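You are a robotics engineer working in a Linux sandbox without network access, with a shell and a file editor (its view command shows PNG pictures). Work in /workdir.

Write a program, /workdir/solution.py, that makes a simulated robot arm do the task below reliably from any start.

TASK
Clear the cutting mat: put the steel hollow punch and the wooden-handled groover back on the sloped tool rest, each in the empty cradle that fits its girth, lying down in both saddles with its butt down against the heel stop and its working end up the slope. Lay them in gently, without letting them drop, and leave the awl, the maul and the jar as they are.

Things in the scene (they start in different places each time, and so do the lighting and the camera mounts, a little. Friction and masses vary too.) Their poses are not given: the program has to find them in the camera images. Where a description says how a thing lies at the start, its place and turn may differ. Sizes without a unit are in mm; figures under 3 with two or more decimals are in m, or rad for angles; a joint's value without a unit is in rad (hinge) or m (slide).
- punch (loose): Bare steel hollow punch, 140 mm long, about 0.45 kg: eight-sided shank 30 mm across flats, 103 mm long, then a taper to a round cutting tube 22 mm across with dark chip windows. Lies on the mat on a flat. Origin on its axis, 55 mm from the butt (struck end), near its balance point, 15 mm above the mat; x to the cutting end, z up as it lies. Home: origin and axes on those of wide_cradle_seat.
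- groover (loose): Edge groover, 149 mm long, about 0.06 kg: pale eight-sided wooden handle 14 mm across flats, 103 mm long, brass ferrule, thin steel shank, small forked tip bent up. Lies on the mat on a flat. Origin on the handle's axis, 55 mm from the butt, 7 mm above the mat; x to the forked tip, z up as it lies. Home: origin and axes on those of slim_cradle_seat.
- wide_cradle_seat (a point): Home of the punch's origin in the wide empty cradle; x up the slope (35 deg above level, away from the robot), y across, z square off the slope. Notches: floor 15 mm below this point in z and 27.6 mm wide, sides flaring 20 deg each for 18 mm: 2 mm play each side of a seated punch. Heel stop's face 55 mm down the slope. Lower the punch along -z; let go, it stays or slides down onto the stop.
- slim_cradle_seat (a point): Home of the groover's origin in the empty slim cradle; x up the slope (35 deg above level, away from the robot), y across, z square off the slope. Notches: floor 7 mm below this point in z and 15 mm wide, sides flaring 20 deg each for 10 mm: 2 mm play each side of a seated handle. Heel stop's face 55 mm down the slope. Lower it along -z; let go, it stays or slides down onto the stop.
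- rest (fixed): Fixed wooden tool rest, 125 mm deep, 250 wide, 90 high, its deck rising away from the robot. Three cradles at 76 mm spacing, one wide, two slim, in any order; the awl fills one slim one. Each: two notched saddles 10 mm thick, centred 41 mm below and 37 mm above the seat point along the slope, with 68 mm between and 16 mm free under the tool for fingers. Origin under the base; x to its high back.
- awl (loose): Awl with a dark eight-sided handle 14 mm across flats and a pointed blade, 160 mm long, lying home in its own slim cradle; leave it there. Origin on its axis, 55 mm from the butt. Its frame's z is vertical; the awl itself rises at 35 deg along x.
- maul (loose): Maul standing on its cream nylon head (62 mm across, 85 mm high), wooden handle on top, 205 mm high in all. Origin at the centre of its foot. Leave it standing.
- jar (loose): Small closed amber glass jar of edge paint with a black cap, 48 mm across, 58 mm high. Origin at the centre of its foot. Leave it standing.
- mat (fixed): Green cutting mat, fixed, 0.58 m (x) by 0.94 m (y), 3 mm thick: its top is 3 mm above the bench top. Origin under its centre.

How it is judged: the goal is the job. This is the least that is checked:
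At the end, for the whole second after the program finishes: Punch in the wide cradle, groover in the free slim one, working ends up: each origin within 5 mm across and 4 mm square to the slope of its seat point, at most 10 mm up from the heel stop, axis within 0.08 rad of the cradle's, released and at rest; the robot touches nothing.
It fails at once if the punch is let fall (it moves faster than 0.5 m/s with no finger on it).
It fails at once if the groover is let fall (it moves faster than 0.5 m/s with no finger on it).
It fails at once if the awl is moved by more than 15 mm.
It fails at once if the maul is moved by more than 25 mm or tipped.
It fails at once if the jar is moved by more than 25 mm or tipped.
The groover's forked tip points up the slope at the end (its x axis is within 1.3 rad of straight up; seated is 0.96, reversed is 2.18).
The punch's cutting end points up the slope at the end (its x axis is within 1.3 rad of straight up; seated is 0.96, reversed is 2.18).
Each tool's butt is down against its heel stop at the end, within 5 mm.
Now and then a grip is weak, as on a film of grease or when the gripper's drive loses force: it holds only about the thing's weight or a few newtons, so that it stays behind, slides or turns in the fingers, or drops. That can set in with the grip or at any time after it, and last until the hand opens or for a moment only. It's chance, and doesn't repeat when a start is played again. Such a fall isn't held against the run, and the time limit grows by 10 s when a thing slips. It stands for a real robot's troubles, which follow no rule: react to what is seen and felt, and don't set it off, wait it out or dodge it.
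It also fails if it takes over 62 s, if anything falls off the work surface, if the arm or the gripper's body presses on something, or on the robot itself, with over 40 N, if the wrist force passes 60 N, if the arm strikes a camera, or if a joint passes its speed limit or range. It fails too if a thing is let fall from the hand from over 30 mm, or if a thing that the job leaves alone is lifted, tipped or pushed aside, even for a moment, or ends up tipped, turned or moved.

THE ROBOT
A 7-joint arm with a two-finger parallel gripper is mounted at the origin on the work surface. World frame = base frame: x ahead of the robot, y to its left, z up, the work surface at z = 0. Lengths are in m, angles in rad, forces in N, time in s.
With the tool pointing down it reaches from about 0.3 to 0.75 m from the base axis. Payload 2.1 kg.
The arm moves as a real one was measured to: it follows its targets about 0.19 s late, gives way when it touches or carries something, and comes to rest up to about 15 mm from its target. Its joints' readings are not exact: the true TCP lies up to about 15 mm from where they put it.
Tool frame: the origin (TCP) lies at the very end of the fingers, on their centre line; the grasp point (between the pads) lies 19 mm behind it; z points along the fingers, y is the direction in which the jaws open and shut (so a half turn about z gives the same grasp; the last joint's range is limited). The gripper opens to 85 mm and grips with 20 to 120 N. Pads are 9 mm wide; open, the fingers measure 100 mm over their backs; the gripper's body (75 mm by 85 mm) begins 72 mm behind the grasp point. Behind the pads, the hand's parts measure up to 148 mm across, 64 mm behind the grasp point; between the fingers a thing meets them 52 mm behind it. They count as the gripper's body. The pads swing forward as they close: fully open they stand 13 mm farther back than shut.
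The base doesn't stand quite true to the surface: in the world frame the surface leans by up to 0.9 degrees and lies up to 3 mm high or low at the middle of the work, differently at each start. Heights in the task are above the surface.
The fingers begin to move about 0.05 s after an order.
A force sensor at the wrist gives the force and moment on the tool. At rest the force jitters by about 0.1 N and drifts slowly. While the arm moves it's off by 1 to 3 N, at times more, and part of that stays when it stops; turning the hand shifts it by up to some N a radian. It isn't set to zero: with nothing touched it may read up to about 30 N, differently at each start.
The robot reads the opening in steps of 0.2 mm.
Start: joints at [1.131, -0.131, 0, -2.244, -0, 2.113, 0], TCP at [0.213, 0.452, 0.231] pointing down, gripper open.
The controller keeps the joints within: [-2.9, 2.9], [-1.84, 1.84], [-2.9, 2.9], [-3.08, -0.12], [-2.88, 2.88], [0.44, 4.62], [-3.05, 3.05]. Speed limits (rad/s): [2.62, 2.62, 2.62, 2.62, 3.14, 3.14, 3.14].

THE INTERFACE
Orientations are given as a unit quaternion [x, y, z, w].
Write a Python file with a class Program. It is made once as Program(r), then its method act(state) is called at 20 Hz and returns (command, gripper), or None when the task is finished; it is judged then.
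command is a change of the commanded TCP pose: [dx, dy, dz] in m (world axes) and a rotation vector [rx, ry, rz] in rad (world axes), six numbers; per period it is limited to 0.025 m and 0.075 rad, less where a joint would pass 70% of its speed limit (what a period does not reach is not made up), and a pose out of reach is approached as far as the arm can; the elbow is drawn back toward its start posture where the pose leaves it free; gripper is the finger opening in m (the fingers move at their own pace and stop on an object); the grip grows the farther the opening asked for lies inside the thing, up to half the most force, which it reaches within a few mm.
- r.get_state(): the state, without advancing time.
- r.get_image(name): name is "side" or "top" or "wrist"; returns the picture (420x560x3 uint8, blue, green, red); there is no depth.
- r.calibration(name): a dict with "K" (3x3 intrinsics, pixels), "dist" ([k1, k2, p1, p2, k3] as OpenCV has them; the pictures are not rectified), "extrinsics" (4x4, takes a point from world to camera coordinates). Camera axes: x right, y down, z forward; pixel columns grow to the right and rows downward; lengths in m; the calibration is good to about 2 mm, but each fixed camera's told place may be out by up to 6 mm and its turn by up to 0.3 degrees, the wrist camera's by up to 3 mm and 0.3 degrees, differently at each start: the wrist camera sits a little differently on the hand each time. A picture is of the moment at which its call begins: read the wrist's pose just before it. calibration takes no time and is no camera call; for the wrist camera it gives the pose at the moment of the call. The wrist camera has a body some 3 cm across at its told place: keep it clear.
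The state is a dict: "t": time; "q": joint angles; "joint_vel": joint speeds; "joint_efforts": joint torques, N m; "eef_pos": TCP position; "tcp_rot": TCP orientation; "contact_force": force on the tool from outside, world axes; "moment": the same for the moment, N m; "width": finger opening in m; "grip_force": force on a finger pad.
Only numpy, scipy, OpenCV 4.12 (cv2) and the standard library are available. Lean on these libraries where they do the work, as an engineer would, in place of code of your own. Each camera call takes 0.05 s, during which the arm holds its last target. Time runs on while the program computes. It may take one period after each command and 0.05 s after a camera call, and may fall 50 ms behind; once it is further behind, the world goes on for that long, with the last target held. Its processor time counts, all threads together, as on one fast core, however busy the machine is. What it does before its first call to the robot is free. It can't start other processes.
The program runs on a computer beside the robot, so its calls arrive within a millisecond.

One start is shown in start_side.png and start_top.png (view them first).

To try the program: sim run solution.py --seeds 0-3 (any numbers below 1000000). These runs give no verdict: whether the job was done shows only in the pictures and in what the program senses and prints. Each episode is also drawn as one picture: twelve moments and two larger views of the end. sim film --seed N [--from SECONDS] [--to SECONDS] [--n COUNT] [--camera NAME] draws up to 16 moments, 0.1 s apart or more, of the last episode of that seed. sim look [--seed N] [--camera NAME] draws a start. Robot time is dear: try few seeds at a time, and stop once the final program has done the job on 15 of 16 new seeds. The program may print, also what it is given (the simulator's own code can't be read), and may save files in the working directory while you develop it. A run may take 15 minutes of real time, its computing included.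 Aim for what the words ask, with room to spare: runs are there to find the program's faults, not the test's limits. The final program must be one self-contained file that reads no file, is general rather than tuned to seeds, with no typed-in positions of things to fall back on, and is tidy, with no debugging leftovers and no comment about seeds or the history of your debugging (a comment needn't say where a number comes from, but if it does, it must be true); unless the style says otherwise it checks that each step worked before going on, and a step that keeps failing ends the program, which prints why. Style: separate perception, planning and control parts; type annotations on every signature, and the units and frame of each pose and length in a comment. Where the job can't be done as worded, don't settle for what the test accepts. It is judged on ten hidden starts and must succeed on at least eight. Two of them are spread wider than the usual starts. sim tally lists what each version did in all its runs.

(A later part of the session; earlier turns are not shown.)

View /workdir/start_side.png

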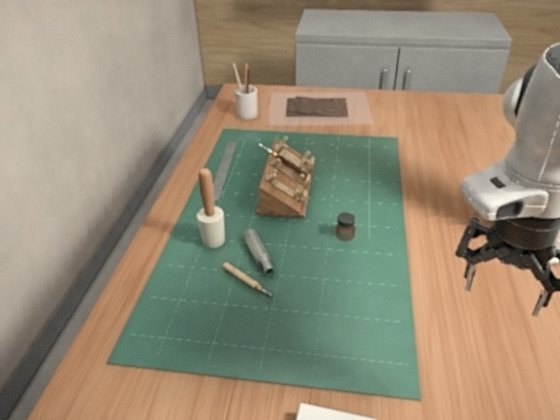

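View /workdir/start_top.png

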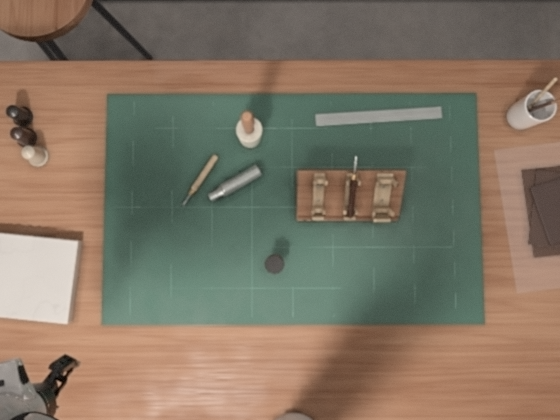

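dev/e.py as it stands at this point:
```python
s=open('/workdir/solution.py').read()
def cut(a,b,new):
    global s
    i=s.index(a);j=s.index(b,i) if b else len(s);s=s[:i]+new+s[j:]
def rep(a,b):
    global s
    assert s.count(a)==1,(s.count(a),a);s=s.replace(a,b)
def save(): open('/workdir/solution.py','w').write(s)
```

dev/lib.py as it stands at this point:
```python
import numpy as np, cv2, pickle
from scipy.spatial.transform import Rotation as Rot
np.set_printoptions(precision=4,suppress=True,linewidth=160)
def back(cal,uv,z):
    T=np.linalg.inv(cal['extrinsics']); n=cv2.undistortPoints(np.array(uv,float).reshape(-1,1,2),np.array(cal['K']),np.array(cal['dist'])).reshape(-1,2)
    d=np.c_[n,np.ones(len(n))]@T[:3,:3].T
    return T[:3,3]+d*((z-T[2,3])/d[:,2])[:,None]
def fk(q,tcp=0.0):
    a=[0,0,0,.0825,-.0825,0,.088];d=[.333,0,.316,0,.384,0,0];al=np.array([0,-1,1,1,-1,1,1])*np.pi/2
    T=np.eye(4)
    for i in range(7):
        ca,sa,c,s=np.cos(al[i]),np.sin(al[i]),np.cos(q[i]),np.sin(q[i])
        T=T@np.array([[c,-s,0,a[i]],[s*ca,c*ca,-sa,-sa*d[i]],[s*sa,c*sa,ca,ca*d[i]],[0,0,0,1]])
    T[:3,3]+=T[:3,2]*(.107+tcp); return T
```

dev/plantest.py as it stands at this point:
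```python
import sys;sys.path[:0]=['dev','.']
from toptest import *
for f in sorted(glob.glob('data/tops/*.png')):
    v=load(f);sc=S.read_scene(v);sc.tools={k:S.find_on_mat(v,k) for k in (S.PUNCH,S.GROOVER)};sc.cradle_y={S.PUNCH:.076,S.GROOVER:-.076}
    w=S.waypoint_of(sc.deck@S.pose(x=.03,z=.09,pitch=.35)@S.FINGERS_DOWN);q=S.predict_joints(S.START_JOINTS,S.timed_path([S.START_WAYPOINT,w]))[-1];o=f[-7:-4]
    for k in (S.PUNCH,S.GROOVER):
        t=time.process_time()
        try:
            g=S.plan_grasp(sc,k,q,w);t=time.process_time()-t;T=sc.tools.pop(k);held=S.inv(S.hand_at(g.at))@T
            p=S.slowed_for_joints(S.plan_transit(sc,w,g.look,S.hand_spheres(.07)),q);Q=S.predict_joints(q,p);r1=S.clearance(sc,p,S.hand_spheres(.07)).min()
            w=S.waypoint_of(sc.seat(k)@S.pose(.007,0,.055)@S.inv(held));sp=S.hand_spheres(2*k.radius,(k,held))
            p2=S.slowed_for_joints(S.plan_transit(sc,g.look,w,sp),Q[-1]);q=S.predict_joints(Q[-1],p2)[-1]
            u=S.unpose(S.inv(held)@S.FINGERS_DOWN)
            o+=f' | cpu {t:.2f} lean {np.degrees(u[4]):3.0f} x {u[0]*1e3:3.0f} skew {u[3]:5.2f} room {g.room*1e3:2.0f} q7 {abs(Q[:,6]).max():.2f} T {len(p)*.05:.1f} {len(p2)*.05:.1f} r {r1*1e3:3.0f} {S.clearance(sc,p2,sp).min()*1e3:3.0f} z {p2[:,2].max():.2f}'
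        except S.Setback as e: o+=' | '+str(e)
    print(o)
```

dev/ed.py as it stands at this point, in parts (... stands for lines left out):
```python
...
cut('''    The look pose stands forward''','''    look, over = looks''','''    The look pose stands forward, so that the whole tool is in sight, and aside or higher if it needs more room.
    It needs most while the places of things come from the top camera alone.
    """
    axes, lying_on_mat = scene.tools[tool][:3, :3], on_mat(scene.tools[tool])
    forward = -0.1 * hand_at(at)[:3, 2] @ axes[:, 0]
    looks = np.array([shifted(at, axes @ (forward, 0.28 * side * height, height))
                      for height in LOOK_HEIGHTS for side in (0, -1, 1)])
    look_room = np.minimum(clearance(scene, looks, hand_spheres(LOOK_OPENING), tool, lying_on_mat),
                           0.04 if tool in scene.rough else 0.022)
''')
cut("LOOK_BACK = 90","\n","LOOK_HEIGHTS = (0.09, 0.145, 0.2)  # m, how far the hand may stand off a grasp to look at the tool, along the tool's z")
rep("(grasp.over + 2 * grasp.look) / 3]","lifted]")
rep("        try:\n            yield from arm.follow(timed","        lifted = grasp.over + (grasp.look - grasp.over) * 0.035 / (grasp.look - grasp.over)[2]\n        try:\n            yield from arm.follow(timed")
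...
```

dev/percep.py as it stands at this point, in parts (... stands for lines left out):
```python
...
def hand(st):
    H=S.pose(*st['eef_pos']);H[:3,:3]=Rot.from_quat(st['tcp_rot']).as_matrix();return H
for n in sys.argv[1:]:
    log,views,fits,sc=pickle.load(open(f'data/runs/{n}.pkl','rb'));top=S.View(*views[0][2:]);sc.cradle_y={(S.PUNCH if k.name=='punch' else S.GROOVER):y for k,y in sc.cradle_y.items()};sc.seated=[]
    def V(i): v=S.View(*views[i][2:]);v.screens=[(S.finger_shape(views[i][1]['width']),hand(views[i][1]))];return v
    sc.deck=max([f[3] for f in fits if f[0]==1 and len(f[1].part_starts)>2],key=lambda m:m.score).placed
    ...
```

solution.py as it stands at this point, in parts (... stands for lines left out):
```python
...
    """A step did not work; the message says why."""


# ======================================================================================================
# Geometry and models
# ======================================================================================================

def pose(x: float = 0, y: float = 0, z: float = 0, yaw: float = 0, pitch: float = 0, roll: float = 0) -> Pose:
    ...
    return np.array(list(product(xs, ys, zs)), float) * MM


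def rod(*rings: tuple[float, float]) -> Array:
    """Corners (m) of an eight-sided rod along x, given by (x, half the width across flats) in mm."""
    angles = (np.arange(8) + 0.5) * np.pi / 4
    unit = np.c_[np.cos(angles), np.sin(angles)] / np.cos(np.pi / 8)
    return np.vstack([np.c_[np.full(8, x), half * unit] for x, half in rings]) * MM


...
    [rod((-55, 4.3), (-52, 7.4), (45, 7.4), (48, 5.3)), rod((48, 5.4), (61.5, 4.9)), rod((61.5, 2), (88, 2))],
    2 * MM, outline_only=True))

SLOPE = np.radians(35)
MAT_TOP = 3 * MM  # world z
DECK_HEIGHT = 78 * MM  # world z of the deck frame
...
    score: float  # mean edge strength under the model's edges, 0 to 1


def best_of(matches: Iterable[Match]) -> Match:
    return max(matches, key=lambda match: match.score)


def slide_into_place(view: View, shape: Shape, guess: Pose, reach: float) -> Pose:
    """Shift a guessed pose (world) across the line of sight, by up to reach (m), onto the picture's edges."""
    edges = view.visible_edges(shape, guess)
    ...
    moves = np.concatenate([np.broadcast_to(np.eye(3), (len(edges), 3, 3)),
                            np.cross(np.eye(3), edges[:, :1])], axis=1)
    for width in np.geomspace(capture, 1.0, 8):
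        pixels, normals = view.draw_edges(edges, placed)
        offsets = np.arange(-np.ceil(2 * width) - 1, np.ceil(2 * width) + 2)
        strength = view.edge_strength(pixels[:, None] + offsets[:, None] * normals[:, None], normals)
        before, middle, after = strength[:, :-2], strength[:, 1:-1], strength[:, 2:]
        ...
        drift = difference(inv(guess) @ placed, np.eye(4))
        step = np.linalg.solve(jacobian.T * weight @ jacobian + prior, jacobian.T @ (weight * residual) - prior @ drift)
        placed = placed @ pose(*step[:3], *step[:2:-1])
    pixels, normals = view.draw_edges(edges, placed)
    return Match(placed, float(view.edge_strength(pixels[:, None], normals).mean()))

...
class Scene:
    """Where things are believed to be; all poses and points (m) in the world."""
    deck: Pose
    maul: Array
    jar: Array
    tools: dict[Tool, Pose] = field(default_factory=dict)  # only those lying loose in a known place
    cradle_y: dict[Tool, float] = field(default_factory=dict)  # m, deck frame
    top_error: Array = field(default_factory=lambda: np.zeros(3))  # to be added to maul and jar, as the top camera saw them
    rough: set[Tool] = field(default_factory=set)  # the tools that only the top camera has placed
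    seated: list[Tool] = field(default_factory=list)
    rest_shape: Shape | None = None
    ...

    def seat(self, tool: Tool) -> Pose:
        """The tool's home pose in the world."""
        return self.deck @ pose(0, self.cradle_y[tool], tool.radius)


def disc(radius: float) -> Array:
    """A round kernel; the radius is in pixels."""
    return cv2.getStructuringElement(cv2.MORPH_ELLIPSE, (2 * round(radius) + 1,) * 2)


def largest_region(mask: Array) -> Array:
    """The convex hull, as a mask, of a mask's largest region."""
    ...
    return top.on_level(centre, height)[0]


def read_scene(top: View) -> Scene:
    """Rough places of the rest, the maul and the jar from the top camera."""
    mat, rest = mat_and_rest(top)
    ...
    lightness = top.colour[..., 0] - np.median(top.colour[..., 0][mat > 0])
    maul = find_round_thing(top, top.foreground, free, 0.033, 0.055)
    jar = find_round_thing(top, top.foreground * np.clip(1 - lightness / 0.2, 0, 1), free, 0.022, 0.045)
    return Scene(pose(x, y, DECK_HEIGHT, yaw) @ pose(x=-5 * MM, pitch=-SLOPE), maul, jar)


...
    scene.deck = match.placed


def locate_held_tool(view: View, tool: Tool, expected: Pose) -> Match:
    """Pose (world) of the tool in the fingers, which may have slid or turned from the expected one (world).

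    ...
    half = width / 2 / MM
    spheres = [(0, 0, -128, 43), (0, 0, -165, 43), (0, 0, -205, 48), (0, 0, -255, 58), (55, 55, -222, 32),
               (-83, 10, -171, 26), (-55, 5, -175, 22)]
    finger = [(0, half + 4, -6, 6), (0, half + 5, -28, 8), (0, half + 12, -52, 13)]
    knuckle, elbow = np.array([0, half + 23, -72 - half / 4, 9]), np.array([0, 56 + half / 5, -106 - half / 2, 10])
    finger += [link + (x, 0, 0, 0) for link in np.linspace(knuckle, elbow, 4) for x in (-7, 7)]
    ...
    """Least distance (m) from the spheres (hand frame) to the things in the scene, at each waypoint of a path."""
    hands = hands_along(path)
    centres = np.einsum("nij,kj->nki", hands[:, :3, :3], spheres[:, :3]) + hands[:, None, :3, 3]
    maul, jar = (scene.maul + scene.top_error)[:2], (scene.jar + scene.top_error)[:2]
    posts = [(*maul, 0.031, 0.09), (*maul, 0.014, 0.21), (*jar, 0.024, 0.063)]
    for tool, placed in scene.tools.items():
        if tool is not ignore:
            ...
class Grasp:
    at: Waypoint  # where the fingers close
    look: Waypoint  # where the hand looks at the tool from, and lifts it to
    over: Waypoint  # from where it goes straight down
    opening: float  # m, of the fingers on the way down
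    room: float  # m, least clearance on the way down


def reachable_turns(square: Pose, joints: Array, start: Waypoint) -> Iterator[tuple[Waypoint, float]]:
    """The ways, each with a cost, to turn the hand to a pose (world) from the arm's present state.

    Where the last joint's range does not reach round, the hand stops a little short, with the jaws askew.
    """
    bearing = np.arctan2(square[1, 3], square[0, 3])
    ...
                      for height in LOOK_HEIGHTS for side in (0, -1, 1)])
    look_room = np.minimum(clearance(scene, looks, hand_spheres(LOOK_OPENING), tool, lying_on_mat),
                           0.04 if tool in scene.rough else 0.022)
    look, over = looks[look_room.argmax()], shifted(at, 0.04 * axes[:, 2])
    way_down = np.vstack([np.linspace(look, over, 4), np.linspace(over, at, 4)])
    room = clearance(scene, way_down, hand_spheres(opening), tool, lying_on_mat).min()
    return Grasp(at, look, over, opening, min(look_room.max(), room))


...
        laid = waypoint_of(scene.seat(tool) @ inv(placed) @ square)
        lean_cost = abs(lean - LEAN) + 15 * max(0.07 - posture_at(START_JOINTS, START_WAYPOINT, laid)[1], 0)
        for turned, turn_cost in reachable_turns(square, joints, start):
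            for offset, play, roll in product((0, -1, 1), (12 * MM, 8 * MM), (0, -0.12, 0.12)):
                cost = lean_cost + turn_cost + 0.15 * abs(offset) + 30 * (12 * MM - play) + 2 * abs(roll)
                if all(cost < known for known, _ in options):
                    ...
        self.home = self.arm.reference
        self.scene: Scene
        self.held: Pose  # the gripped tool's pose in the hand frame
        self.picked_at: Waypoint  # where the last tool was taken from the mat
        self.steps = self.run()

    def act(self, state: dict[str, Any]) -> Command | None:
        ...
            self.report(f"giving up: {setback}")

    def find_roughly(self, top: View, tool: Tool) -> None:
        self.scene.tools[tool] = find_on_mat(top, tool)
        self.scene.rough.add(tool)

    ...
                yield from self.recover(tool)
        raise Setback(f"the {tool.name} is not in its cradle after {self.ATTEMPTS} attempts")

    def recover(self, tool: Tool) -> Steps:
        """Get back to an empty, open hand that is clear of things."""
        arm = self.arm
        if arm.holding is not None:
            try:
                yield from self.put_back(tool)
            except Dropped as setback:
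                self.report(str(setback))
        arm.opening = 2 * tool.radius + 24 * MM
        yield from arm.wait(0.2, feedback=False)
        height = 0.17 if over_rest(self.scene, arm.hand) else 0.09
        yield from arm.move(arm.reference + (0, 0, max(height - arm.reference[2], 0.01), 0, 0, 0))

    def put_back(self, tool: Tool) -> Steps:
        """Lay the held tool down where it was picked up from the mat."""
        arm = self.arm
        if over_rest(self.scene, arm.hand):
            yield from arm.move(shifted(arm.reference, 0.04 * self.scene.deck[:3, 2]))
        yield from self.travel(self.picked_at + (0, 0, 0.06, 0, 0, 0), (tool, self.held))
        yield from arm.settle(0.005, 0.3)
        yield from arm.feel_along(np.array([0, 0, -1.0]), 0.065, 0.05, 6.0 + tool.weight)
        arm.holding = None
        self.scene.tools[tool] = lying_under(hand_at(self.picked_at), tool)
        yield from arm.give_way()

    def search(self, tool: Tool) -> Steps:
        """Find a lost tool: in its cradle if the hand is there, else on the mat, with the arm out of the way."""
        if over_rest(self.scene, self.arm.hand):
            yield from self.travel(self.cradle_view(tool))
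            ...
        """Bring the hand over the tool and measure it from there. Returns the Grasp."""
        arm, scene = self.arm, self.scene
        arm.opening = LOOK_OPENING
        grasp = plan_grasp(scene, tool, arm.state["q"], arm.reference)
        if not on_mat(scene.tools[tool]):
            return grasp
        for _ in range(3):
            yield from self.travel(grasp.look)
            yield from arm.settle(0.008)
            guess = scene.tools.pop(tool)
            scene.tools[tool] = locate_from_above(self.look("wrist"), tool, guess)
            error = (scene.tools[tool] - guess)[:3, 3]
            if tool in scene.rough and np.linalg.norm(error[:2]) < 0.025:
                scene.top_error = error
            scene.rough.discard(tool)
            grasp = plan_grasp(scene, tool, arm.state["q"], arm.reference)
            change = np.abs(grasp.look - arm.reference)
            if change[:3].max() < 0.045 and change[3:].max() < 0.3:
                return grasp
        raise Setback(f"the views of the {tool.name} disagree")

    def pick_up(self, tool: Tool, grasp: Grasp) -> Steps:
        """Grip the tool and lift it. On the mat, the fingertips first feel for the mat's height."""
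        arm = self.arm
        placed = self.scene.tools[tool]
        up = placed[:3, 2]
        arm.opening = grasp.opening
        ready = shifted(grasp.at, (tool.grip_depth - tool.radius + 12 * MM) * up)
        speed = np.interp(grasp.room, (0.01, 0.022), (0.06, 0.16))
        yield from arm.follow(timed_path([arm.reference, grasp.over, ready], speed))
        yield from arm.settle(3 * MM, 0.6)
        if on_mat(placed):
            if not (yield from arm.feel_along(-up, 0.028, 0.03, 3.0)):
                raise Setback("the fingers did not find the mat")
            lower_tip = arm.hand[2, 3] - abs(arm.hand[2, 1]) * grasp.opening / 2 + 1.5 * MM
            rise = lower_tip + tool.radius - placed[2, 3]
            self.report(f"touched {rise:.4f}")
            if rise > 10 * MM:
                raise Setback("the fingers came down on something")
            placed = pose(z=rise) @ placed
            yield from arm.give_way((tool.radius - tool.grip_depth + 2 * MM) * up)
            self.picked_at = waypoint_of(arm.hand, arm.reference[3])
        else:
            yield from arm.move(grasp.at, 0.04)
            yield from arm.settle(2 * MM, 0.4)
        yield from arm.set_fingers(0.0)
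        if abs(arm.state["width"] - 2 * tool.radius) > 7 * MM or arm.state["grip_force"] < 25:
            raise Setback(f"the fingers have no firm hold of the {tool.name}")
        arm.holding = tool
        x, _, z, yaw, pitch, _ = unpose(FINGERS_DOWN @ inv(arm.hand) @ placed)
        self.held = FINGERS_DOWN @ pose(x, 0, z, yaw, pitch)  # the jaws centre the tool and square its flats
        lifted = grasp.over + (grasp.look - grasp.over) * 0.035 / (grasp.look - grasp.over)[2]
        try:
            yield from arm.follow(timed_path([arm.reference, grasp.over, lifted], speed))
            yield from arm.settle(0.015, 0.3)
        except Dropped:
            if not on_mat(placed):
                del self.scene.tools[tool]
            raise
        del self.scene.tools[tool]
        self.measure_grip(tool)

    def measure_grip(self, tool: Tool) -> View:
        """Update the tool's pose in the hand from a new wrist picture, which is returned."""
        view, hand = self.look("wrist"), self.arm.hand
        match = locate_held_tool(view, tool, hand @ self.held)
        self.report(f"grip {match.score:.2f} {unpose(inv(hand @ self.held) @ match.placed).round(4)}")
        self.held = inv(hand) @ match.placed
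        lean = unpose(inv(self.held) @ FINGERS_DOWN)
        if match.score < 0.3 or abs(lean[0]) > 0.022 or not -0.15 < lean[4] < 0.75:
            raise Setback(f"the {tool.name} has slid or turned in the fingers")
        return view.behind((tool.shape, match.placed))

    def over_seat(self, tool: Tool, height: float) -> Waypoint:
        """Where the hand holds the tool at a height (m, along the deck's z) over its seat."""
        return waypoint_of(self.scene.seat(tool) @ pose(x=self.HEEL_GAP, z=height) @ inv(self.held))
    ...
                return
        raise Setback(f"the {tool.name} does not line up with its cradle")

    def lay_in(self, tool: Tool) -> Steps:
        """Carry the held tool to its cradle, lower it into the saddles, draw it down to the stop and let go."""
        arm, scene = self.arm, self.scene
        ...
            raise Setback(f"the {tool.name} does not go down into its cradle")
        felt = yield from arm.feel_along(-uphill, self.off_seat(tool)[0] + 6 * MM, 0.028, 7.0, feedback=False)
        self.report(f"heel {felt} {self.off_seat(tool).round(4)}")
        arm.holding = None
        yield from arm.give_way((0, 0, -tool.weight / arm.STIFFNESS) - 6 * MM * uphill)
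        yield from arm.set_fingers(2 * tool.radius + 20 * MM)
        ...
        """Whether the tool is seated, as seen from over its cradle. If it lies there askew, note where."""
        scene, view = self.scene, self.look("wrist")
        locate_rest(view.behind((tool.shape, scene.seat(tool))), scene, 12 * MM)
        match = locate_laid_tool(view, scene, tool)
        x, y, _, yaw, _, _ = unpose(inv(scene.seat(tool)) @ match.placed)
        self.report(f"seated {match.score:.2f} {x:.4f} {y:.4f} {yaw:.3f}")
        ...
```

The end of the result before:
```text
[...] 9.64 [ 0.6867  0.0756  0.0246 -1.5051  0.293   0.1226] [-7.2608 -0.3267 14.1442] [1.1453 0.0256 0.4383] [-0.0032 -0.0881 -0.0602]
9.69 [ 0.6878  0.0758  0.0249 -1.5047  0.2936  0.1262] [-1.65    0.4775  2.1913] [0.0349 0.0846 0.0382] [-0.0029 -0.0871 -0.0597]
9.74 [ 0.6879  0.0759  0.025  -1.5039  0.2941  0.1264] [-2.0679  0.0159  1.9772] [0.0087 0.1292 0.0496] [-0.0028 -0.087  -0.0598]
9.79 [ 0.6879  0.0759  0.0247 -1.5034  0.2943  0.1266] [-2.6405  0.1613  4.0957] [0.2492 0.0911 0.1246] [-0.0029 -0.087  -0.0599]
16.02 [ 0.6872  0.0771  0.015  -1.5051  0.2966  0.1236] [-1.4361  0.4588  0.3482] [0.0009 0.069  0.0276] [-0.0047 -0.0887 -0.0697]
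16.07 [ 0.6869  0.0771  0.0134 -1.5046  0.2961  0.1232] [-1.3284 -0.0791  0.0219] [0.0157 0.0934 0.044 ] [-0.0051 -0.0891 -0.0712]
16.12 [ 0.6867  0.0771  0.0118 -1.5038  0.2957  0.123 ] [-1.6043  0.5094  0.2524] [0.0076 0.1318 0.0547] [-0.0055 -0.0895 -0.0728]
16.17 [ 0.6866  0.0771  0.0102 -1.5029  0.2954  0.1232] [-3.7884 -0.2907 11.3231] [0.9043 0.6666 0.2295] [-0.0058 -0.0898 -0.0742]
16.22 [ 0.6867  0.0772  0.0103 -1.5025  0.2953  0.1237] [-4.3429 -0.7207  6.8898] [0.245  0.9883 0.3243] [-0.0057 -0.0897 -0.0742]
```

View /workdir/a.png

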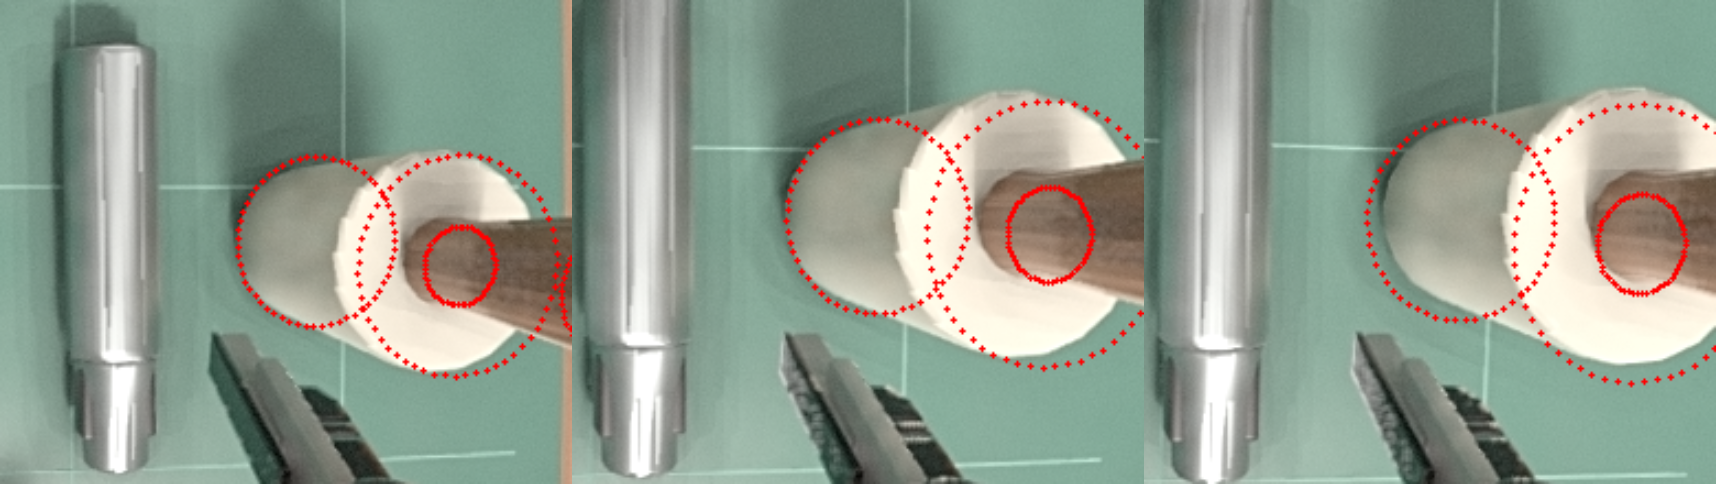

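```bash
cd /workdir; cat > dev/ed.py <<'E'
from e import *
# maul model
rep('''def rod(*rings: tuple[float, float]) -> Array:
    """Corners (m) of an eight-sided rod along x, given by (x, half the width across flats) in mm."""
    angles = (np.arange(8) + 0.5) * np.pi / 4
    unit = np.c_[np.cos(angles), np.sin(angles)] / np.cos(np.pi / 8)
    return np.vstack([np.c_[np.full(8, x), half * unit] for x, half in rings]) * MM''','''def rod(*rings: tuple[float, float], sides: int = 8) -> Array:
    """Corners (m) of a many-sided rod along x, given by (x, half the width across flats) in mm."""
    angles = (np.arange(sides) + 0.5) * 2 * np.pi / sides
    unit = np.c_[np.cos(angles), np.sin(angles)] / np.cos(np.pi / sides)
    return np.vstack([np.c_[np.full(sides, x), half * unit] for x, half in rings]) * MM''')
rep("SLOPE = np.radians(35)","MAUL_HEAD = Shape([apply(pose(pitch=-np.pi / 2), rod((0, 29), (85, 31), sides=24))])  # origin under it, z up\nSLOPE = np.radians(35)")
rep('''    top_error: Array = field(default_factory=lambda: np.zeros(3))  # to be added to maul and jar, as the top camera saw them
''','''    top_error: Array = field(default_factory=lambda: np.zeros(3))  # what has been added to the top camera's places
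''')
rep('''        return self.deck @ pose(0, self.cradle_y[tool], tool.radius)
''','''        return self.deck @ pose(0, self.cradle_y[tool], tool.radius)

    def correct_top(self, shift: Array) -> None:
        """Move the things that the top camera placed by a shift (m, world) that the wrist camera has revealed."""
        self.top_error, self.maul, self.jar = self.top_error + shift, self.maul + shift, self.jar + shift
        for tool in self.rough & self.tools.keys():
            self.tools[tool] = pose(*shift) @ self.tools[tool]
''')
rep("    maul: Array\n    jar: Array","    maul: Array  # centre of its foot\n    jar: Array  # centre of its foot")
rep('''    return Scene(pose(x, y, DECK_HEIGHT, yaw) @ pose(x=-5 * MM, pitch=-SLOPE), maul, jar)''','''    maul[2] = jar[2] = MAT_TOP
    return Scene(pose(x, y, DECK_HEIGHT, yaw) @ pose(x=-5 * MM, pitch=-SLOPE), refine_maul(top, maul), jar)''')
rep('''def read_scene(''','''def refine_maul(view: View, foot: Array) -> Array:
    """A better place of the maul's foot (m, world), if the picture shows its head well; else the given one."""
    try:
        guess = slide_into_place(view, MAUL_HEAD, pose(*foot), 9 * MM)
        match = fit_edges(view, MAUL_HEAD, pose(*guess[:2, 3], foot[2]), (5 * MM, 5 * MM, 1e-4, 1e-4, 1e-4, 1e-4), 3)
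    except Setback:
        return foot
    return match.placed[:3, 3] if match.score > 0.4 else foot


def read_scene(''')
rep('''    maul, jar = (scene.maul + scene.top_error)[:2], (scene.jar + scene.top_error)[:2]
    posts = [(*maul, 0.031, 0.09), (*maul, 0.014, 0.21), (*jar, 0.024, 0.063)]''','''    posts = [(x, y, radius, z + height) for (x, y, z), radius, height in
             ((scene.maul, 0.031, 0.087), (scene.maul, 0.015, 0.207), (scene.jar, 0.025, 0.06))]''')
rep("(0, half + 12, -52, 13)]","(0, half + 12, -50, 13), (0, half + 19, -63, 11)]")
rep('''        self.scene.tools[tool] = find_on_mat(top, tool)''','''        self.scene.tools[tool] = pose(*self.scene.top_error) @ find_on_mat(top, tool)''')
cut('''            guess = scene.tools.pop(tool)''','''            grasp = plan_grasp(scene, tool, arm.state["q"], arm.reference)
            change''','''            view, guess = self.look("wrist"), scene.tools.pop(tool)
            found = locate_from_above(view, tool, guess)
            error = (found - guess)[:3, 3]
            if tool in scene.rough and np.linalg.norm(error) < 0.04:
                scene.correct_top(error)
            scene.rough.discard(tool)
            scene.tools[tool], scene.maul = found, refine_maul(view, scene.maul)
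''')
# rolled approach
rep("(0, -0.12, 0.12)):","(0, -0.12, 0.12, -0.24, 0.24)):")
cut('''    axes, lying_on_mat = scene''','''    looks = np.array''','''    lying_on_mat, hand = on_mat(scene.tools[tool]), hand_at(at)
    along, side = scene.tools[tool][:3, 0], -hand[:3, 1]
    up = np.cross(along, side) / np.linalg.norm(np.cross(along, side))
    forward = -0.1 * (hand[:3, 2] @ along) * along
''')
cut('''    looks = np.array''','''    look_room =''','''    looks = np.array([shifted(at, forward + height * (up + aside * side))
                      for height in LOOK_HEIGHTS for aside in (0, -0.28, 0.28)])
''')
rep("shifted(at, 0.04 * axes[:, 2])","shifted(at, 0.04 * up)")
rep("Grasp(at, look, over, opening,","Grasp(at, look, over, up, opening,")
rep("    over: Waypoint  # from where it goes straight down\n","    over: Waypoint  # from where it goes straight in\n    up: Array  # unit direction (world) from at to over\n")
rep("how far the hand may stand off a grasp to look at the tool, along the tool's z","how far the hand may stand off a grasp to look at the tool")
# held and laid tool
cut('def locate_held_tool','# ======================================================================================================\n# Planning','''def track_tool(view: View, tool: Tool, expected: Pose, slide: tuple[float, float], doubt: float) -> Match:
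    """Pose (world) of a tool that may have shifted or swung from the expected one (world) in its own x-y plane.

    slide is the range (m) of the shift along its axis. Pale wood over pale wood shows faint edges, so a change
    is believed only if it raises the edge strength by doubt. Height and pitch hardly show and are kept.
    """
    def better_of(edges: Array, placed: Pose, changes: Array, gain: float) -> Pose:
        """changes: rows of x, y (m) and a small yaw (rad) in the tool's frame; the first is no change."""
        x, y, z = edges[:, 0].T[:, :, None]
        dx, dy, yaw = changes.T
        moved = np.stack(np.broadcast_arrays(x + dx - yaw * y, y + dy + yaw * x, z), axis=-1)
        scores = view.edge_strength(view.project(apply(placed, moved)), view.draw_edges(edges, placed)[1]).mean(axis=0)
        dx, dy, yaw = changes[np.argmax(scores - gain * (np.arange(len(scores)) > 0))]
        return placed @ pose(dx, dy, yaw=yaw)

    edges = view.visible_edges(tool.shape, expected)
    lengthwise = np.abs(edges[:, 1, 0]) > 0.9
    sideways = [(0, y * MM, yaw) for y, yaw in product(np.arange(-5, 5.1, 0.25), np.arange(-0.12, 0.121, 0.008))]
    placed = better_of(edges[lengthwise], expected, np.array([(0, 0, 0)] + sideways), doubt)
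    if not lengthwise.all():
        endways = [(x, 0, 0) for x in np.arange(*slide, 0.25 * MM)]
        placed = better_of(edges[~lengthwise], placed, np.array([(0, 0, 0)] + endways), 2 * doubt)
    return Match(placed, edge_score(view, edges, placed))


def locate_laid_tool(view: View, scene: Scene, tool: Tool) -> Pose | None:
    """Pose (world) of the tool if it lies along its cradle, with its working end out over the deck's edge."""
    match = track_tool(view, tool, scene.seat(tool), (-12 * MM, 25 * MM), 0.0)
    edges = view.visible_edges(tool.shape, match.placed)
    working_end = edges[edges[:, 0, 0] > 48 * MM]
    seen = match.score > 0.38 and len(working_end) > 5 and edge_score(view, working_end, match.placed) > 0.3
    return match.placed if seen else None


''')
rep('''    pixels, normals = view.draw_edges(edges, placed)
    return Match(placed, float(view.edge_strength(pixels[:, None], normals).mean()))''','''    return Match(placed, edge_score(view, edges, placed))''')
cut('def best_of(','def slide_into','''def edge_score(view: View, edges: Array, placed: Pose) -> float:
    """The picture's mean edge strength under a shape's edges, at the given pose in the world."""
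    pixels, normals = view.draw_edges(edges, placed)
    return float(view.edge_strength(pixels[:, None], normals).mean())


''')
cut('    def recover(','    def put_back','''    def recover(self, tool: Tool) -> Steps:
        """Get back to an empty hand that is clear of things."""
        arm = self.arm
        if arm.holding is not None:
            try:
                yield from self.put_back(tool)
            except Dropped as setback:
                self.report(str(setback))
        if self.way_out is not None:
            grasp, self.way_out = self.way_out, None
            yield from arm.set_fingers(grasp.opening)
            yield from arm.follow(timed_path([arm.reference, grasp.over, grasp.look], grasp.speed))
        elif over_rest(self.scene, arm.hand):
            yield from arm.move(shifted(arm.reference, 0.04 * self.scene.deck[:3, 2]))

''')
cut('    def put_back','    def search','''    def put_back(self, tool: Tool) -> Steps:
        """Lay the held tool down where it was taken from the mat."""
        arm, (grasp, placed) = self.arm, self.taken_from
        if over_rest(self.scene, arm.hand):
            yield from arm.move(shifted(arm.reference, 0.04 * self.scene.deck[:3, 2]))
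        yield from self.travel(grasp.look, (tool, self.held))
        self.way_out, self.scene.tools[tool] = grasp, placed
        yield from arm.move(grasp.over, grasp.speed)
        yield from arm.feel_along(-grasp.up, 0.045, 0.04, 6.0 + tool.weight)
        yield from self.bed_down(tool, -grasp.up, (arm.hand[:3, 3] - grasp.at[:3]) @ grasp.up)
        arm.holding = None
        yield from arm.give_way()

''')
rep('''    room: float  # m, least clearance on the way down
''','''    room: float  # m, least clearance on the way down

    @property
    def speed(self) -> float:
        """m/s, for the way down and up: slow where there is little room."""
        return float(np.interp(self.room, (0.01, 0.022), (0.06, 0.16)))
''')
rep("        self.picked_at: Waypoint  # where the last tool was taken from the mat\n","""        self.taken_from: tuple[Grasp, Pose]  # how it was gripped on the mat, and its pose there in the world
        self.way_out: Grasp | None = None  # set while the hand is down at a grasp
""")
cut('    def pick_up','    def over_seat','''    def pick_up(self, tool: Tool, grasp: Grasp) -> Steps:
        """Grip the tool and lift it. On the mat, the fingertips first feel for the mat's height."""
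        arm, placed = self.arm, self.scene.tools[tool]
        arm.opening, self.way_out = grasp.opening, grasp
        tip_gap = tool.radius - tool.grip_depth
        ready = shifted(grasp.at, (13 * MM - tip_gap) * grasp.up)
        yield from arm.follow(timed_path([arm.reference, grasp.over, ready], grasp.speed))
        yield from arm.settle(3 * MM, 0.6)
        if on_mat(placed):
            if not (yield from arm.feel_along(-grasp.up, 0.028, 0.03, 3.0)):
                raise Setback("the fingers did not find the mat")
            lower_tip = arm.hand[2, 3] - abs(arm.hand[2, 1]) * grasp.opening / 2 + 1.5 * MM
            rise = lower_tip + tool.radius - placed[2, 3]
            self.report(f"touched {rise:.4f} room {grasp.room:.3f} {grasp.at.round(2)}")
            if rise > 9 * MM:
                raise Setback("the fingers came down on something")
            placed = pose(z=rise) @ placed
            self.taken_from = grasp, placed
            yield from arm.give_way((tip_gap + 2 * MM) * grasp.up)
        else:
            del self.scene.tools[tool]
            yield from arm.move(grasp.at, 0.04)
            yield from arm.settle(2 * MM, 0.4)
        yield from arm.set_fingers(0.0)
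        if abs(arm.state["width"] - 2 * tool.radius) > 7 * MM or arm.state["grip_force"] < 25:
            raise Setback(f"the fingers have no firm hold of the {tool.name}")
        arm.holding = tool
        x, _, z, _, pitch, _ = unpose(FINGERS_DOWN @ inv(arm.hand) @ placed)
        self.held = FINGERS_DOWN @ pose(x, 0, z, pitch=pitch)  # the jaws centre and square the tool
        lifted = grasp.over + (grasp.look - grasp.over) * 0.035 / (grasp.look - grasp.over)[2]
        yield from arm.follow(timed_path([arm.reference, grasp.over, lifted], grasp.speed))
        yield from arm.settle(0.015, 0.3)
        self.way_out = None
        self.scene.tools.pop(tool, None)
        self.measure_grip(tool, doubt=0.0)

    def measure_grip(self, tool: Tool, doubt: float = 0.08) -> View:
        """Update the tool's pose in the hand from a new wrist picture, which is returned."""
        view, hand = self.look("wrist"), self.arm.hand
        match = track_tool(view, tool, hand @ self.held, (-20 * MM, 20 * MM), doubt)
        self.report(f"grip {match.score:.2f} {unpose(inv(hand @ self.held) @ match.placed).round(4)[[0,1,3]]}")
        self.held = inv(hand) @ match.placed
        if match.score < 0.33 or abs(inv(self.held)[0, 3]) > 0.024:
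            raise Setback(f"the {tool.name} has slid or turned in the fingers")
        return view.behind((tool.shape, match.placed))

''')
cut('    def lay_in','        arm.holding = None\n        yield from arm.give_way((0, 0','''    def bed_down(self, tool: Tool, down: Array, gap: float) -> Steps:
        """Ease the grip on a tool that has touched down, so that it can turn to lie flat, and follow it along
        the unit direction down (world) if it should still be a gap (m) short."""
        self.arm.opening = 2 * tool.radius - 1.5 * MM
        yield from self.arm.wait(0.15, feedback=False)
        self.report(f"eased {self.arm.state['grip_force']:.0f} {self.arm.state['width']:.4f}")
        if gap > 3.5 * MM:
            yield from self.arm.feel_along(down, gap, 0.028, 4.0, feedback=False)

    def seat_held_tool(self, tool: Tool) -> Steps:
        """Lower the held tool into its saddles and draw it down to the stop. Returns whether it got there."""
        arm, height = self.arm, (tool.notch[1] + 5) * MM
        yield from self.line_up(tool, height)
        uphill, up = self.scene.deck[:3, 0], self.scene.deck[:3, 2]
        felt = yield from arm.feel_along(-up, height + 6 * MM, 0.025, 3.5 + 0.7 * tool.weight)
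        self.report(f"down {felt} {self.off_seat(tool).round(4)}")
        yield from self.bed_down(tool, -up, self.off_seat(tool)[2])
        if self.off_seat(tool)[2] > (tool.notch[1] - 2) * MM:
            return False
        felt = yield from arm.feel_along(-uphill, self.off_seat(tool)[0] + 6 * MM, 0.03, 7.0, feedback=False)
        self.report(f"heel {felt} {self.off_seat(tool).round(4)}")
        if not felt:  # either the stop has pushed the tool through a weak grip, or the butt has passed over it
            locate_rest(self.measure_grip(tool), self.scene, 6 * MM)
        return felt or self.off_seat(tool)[0] > -3 * MM

    def lay_in(self, tool: Tool) -> Steps:
        """Carry the held tool to its cradle, seat it, let go and back off."""
        arm, scene = self.arm, self.scene
        yield from self.travel(self.over_seat(tool, self.HOVER), (tool, self.held))
        yield from arm.settle(0.01, 0.6)
        locate_rest(self.measure_grip(tool), scene, 18 * MM)
        if not (yield from self.seat_held_tool(tool)):
            arm.opening = 0.0
            yield from arm.give_way()
            if not (yield from self.seat_held_tool(tool)):
                arm.opening = 0.0
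                raise Setback(f"the {tool.name} does not go down into its cradle")
        uphill, up = scene.deck[:3, 0], scene.deck[:3, 2]
''')
cut('        match = locate_laid_tool',None,'''        placed = locate_laid_tool(view, scene, tool)
        if placed is None:
            return False
        x, y, _, yaw, _, _ = unpose(inv(scene.seat(tool)) @ placed)
        self.report(f"seated {x:.4f} {y:.4f} {yaw:.3f}")
        if abs(x) < 3 * MM and abs(y) < 4 * MM and abs(yaw) < 0.07:
            scene.seated.append(tool)
            return True
        scene.tools[tool] = placed
        return False
''')
save()
E
python3 dev/ed.py
cat > dev/percep.py <<'E'
import sys,os,time;sys.path[:0]=['dev','.']
from lib import *;import solution as S
def hand(st):
    H=S.pose(*st['eef_pos']);H[:3,:3]=Rot.from_quat(st['tcp_rot']).as_matrix();return H
def laid(v,sc,k):
    m=S.track_tool(v,k,sc.seat(k),(-.012,.025),0);e=v.visible_edges(k.shape,m.placed);w=e[e[:,0,0]>.048]
    return '%.2f %.2f n%d'%(m.score,S.edge_score(v,w,m.placed) if len(w) else -1,len(w)),S.unpose(S.inv(sc.seat(k))@m.placed)[[0,1,3]]
ims=[]
for n in sys.argv[1:]:
    log,views,fits,sc=pickle.load(open(f'data/runs/{n}.pkl','rb'));top=S.View(*views[0][2:]);sc.cradle_y={(S.PUNCH if k.name=='punch' else S.GROOVER):y for k,y in sc.cradle_y.items()};sc.seated=[]
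    def V(i): v=S.View(*views[i][2:]);v.screens=[(S.finger_shape(views[i][1]['width']),hand(views[i][1]))];return v
    s2=S.read_scene(top);held=None;k=S.PUNCH;print('run',n)
    for i,(c,st,_,_) in enumerate(views):
        if c!='wrist': continue
        d=[f[3] for f in fits if f[0]==i and len(f[1].part_starts)>5]
        if d: sc.deck=max(d,key=lambda m:m.score).placed
        if i==1: print('  empty',[laid(V(1),sc,k)[0] for k in (S.PUNCH,S.GROOVER)])
        elif st['width']>.06 and not d:
            g=S.find_on_mat(top,k);T=S.locate_from_above(V(i),k,g);m0=s2.maul+(T-g)[:3,3];m=S.refine_maul(V(i),m0)
            if m is not m0:
                print('  maul',(m-m0)*1e3);v=V(i);I=v.image.copy()
                for x,y in v.draw_edges(v.visible_edges(S.MAUL_HEAD,S.pose(*m)),S.pose(*m))[0]: cv2.circle(I,(round(x),round(y)),1,(0,0,255),-1)
                ims.append(I)
        elif st['width']<.04:
            first=held is None;H=hand(st)
            if first:
                Hc=hand(next(l[0] for l in log if l[0]['t']>st['t']-3 and l[0]['grip_force']>40));x,_,z,_,p,_=S.unpose(S.FINGERS_DOWN@S.inv(Hc)@T);held=S.FINGERS_DOWN@S.pose(x,0,z,pitch=p)
            t=time.process_time();m=S.track_tool(V(i),k,H@held,(-.02,.02),0 if first else .08);m2=S.track_tool(V(i),k,H@held,(-.02,.02),0)
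            print('  grip',k.name,round(m.score,2),S.unpose(S.inv(H@held)@m.placed)[[0,1,3]],round(m2.score,2),S.unpose(S.inv(H@held)@m2.placed)[[0,1,3]]);held=S.inv(H)@m.placed
        else: print('  laid',k.name,*laid(V(i),sc,k));k=S.GROOVER;held=None
while len(ims)%3: ims.append(ims[0]*0)
cv2.imwrite('a.png',np.vstack([np.hstack(ims[i:i+3]) for i in range(0,len(ims),3)]))
E
python3 dev/percep.py 1 3 4 5 6 7 8;python3 dev/plantest.py | grep -E "cannot|route|room ( |1)|q7 (2.[6-9]|3)|cpu 0.[2-9]"
```

View /workdir/a.png

```text
run 1
  empty ['0.34 0.15 n50', '0.43 -1.00 n0']
  grip punch 0.59 [-0.0022  0.0005 -0.008 ] 0.59 [-0.0022  0.0005 -0.008 ]
  grip punch 0.65 [ 0.  0. -0.] 0.69 [-0.0005 -0.0005  0.008 ]
  grip punch 0.61 [-0.  0. -0.] 0.64 [-0.0002 -0.0013  0.016 ]
  grip punch 0.59 [ 0. -0. -0.] 0.6 [0.     0.0002 0.    ]
  laid punch 0.74 -1.00 n0 [-0.0005 -0.0025  0.    ]
  grip groover 0.79 [0.002  0.0005 0.008 ] 0.79 [0.002  0.0005 0.008 ]
  grip groover 0.66 [0. 0. 0.] 0.66 [ 0.     0.    -0.008]
  grip groover 0.52 [ 0.  0. -0.] 0.42 [-0.014   0.0007 -0.016 ]
  laid groover 0.56 0.61 n47 [ 0.0002 -0.0025  0.    ]
run 3
  empty ['0.28 -1.00 n0', '0.32 0.11 n50']
  grip punch 0.53 [-0.0017 -0.0005  0.008 ] 0.53 [-0.0017 -0.0005  0.008 ]
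  grip punch 0.61 [0. 0. 0.] 0.63 [-0.0008  0.0003  0.    ]
  grip punch 0.57 [ 0.  0. -0.] 0.6 [-0.001   0.0003  0.    ]
  laid punch 0.55 0.55 n50 [ 0.0005 -0.0005  0.008 ]
  grip groover 0.79 [ 0.0012 -0.0005 -0.008 ] 0.79 [ 0.0012 -0.0005 -0.008 ]
  grip groover 0.4 [ 0. -0. -0.] 0.45 [-0.001   0.0029  0.096 ]
  grip groover 0.5 [-0. -0.  0.] 0.56 [-0.0002 -0.      0.008 ]
  laid groover 0.51 0.61 n51 [-0.001  0.003  0.   ]
run 4
  empty ['0.37 0.00 n1', '0.31 0.02 n52']
  grip punch 0.61 [-0.001  -0.0015 -0.032 ] 0.61 [-0.001  -0.0015 -0.032 ]
  grip punch 0.61 [ 0.  0. -0.] 0.64 [-0.0007 -0.0002 -0.016 ]
  grip punch 0.55 [ 0. -0. -0.] 0.57 [-0.001  -0.0005 -0.016 ]
  laid punch 0.64 0.63 n50 [-0.0007 -0.0025  0.    ]
  grip groover 0.79 [ 0.0015 -0.0025  0.016 ] 0.79 [ 0.0015 -0.0025  0.016 ]
  grip groover 0.63 [-0.  0.  0.] 0.68 [-0.0008  0.0005  0.    ]
  grip groover 0.55 [0. 0. 0.] 0.51 [-0.011  -0.0014  0.04  ]
  laid groover 0.52 0.68 n49 [-0.0007 -0.0005 -0.016 ]
run 5
  empty ['0.33 0.17 n50', '0.33 0.23 n42']
  grip punch 0.59 [-0.0032  0.0008 -0.024 ] 0.59 [-0.0032  0.0008 -0.024 ]
  grip punch 0.66 [ 0.  0. -0.] 0.68 [ 0.     -0.0003 -0.008 ]
  grip punch 0.65 [ 0. -0. -0.] 0.65 [ 0. -0. -0.]
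  grip punch 0.64 [-0. -0.  0.] 0.64 [0.0007 0.     0.    ]
  laid punch 0.65 0.64 n50 [-0.0007 -0.0028  0.008 ]
  grip groover 0.81 [0.0022 0.     0.008 ] 0.81 [0.0022 0.     0.008 ]
  grip groover 0.63 [0. 0. 0.] 0.63 [-0.0005 -0.      0.    ]
  grip groover 0.56 [ 0.  0. -0.] 0.63 [ 0.0007 -0.0002  0.008 ]
  grip groover 0.61 [0. 0. 0.] 0.62 [-0.0005  0.0003  0.    ]
  laid groover 0.63 0.69 n49 [ 0.001  -0.0002  0.024 ]
run 6
  empty ['0.29 0.03 n29', '0.28 0.12 n52']
  grip punch 0.67 [ 0.0012  0.0002 -0.032 ] 0.67 [ 0.0012  0.0002 -0.032 ]
  grip punch 0.58 [ 0.  0. -0.] 0.61 [-0.0005  0.     -0.    ]
  grip punch 0.64 [0. 0. 0.] 0.68 [-0.0005 -0.0005 -0.024 ]
  grip punch 0.6 [-0.  0. -0.] 0.66 [-0.0005  0.0003 -0.008 ]
  laid punch 0.66 0.60 n36 [-0.0012 -0.0025  0.008 ]
  grip groover 0.8 [ 0.001  -0.0005 -0.016 ] 0.8 [ 0.001  -0.0005 -0.016 ]
  grip groover 0.67 [-0.  0. -0.] 0.68 [0.0002 0.0003 0.    ]
  grip groover 0.64 [ 0.  0. -0.] 0.64 [-0.0005  0.     -0.    ]
  laid groover 0.65 0.66 n51 [ 0.001  -0.0023  0.    ]
run 7
  empty ['0.34 0.06 n45', '0.43 -1.00 n0']
  grip punch 0.7 [ 0.     -0.0003 -0.008 ] 0.7 [ 0.     -0.0003 -0.008 ]
  grip punch 0.7 [0. 0. 0.] 0.74 [-0.0012 -0.0005 -0.008 ]
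  grip punch 0.62 [-0. -0. -0.] 0.7 [-0.001  -0.0005 -0.008 ]
  laid punch 0.67 0.71 n50 [-0.0008 -0.0028  0.    ]
  grip groover 0.78 [-0.0017 -0.0007 -0.016 ] 0.78 [-0.0017 -0.0007 -0.016 ]
  grip groover 0.59 [ 0. -0. -0.] 0.62 [-0.0002  0.0003 -0.008 ]
  grip groover 0.6 [-0.  0. -0.] 0.64 [0.0007 0.0002 0.    ]
  laid groover 0.59 0.63 n51 [-0.0007 -0.0025  0.008 ]
run 8
  empty ['0.37 0.13 n50', '0.27 0.11 n52']
  grip punch 0.55 [-0.0027 -0.0003  0.    ] 0.55 [-0.0027 -0.0003  0.    ]
  grip punch 0.68 [0. 0. 0.] 0.71 [-0.0002  0.0003 -0.008 ]
  grip punch 0.62 [0. 0. 0.] 0.66 [ 0.      0.0003 -0.008 ]
  laid punch 0.63 0.63 n50 [-0.0003 -0.0015  0.    ]
  grip groover 0.8 [-0.0005 -0.0005  0.    ] 0.8 [-0.0005 -0.0005  0.    ]
  grip groover 0.52 [ 0.  0. -0.] 0.52 [ 0.0003  0.     -0.    ]
  grip groover 0.67 [-0.      0.0005  0.    ] 0.67 [-0.      0.0005  0.    ]
  laid groover 0.57 0.66 n49 [ 0.0007 -0.002   0.    ]
110 | cpu 0.22 lean  16 x   0 skew  0.07 room  4 q7 1.04 T 1.7 2.8 r  29  10 z 0.22 | cpu 0.03 lean  17 x  -0 skew -0.00 room 22 q7 0.82 T 1.7 2.1 r  31  37 z 0.13
114 | cpu 0.09 lean  17 x   0 skew  0.00 room 22 q7 2.77 T 2.8 2.9 r  38  37 z 0.13 | cpu 0.03 lean  17 x   0 skew  0.00 room 22 q7 0.70 T 1.5 1.9 r  36  37 z 0.13
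133 | cpu 0.08 lean  17 x  -0 skew -0.00 room 22 q7 2.96 T 2.9 2.9 r  56  37 z 0.13 | cpu 0.03 lean  17 x  -0 skew  0.00 room 22 q7 1.62 T 2.0 2.0 r  40  37 z 0.13
135 | cpu 0.09 lean  17 x   0 skew  0.00 room 22 q7 2.70 T 2.9 2.9 r  49  37 z 0.13 | cpu 0.04 lean  17 x   0 skew -0.00 room 22 q7 1.92 T 2.5 2.5 r  40  37 z 0.13
141 | cpu 0.03 lean  17 x   0 skew  0.00 room 22 q7 0.68 T 1.3 1.2 r  69  37 z 0.13 | cpu 0.09 lean  17 x  -0 skew  0.00 room 22 q7 2.74 T 2.5 2.6 r  39  37 z 0.13
147 | cpu 0.05 lean  11 x  -0 skew -0.00 room 19 q7 0.78 T 1.4 1.8 r  42  37 z 0.13 | cpu 0.03 lean  17 x   0 skew -0.00 room 22 q7 0.65 T 1.2 1.6 r  36  37 z 0.13
152 | cpu 0.09 lean  17 x   0 skew  0.00 room 22 q7 2.94 T 2.6 2.6 r  38  37 z 0.13 | cpu 0.14 lean  31 x  15 skew  0.00 room 22 q7 2.06 T 2.7 2.5 r  40  37 z 0.14
Traceback (most recent call last):
  File "/workdir/dev/percep.py", line 32, in <module>
    cv2.imwrite('a.png',np.vstack([np.hstack(ims[i:i+3]) for i in range(0,len(ims),3)]))
                        ~~~~~~~~~^^^^^^^^^^^^^^^^^^^^^^^^^^^^^^^^^^^^^^^^^^^^^^^^^^^^^^
ValueError: need at least one array to concatenate
```

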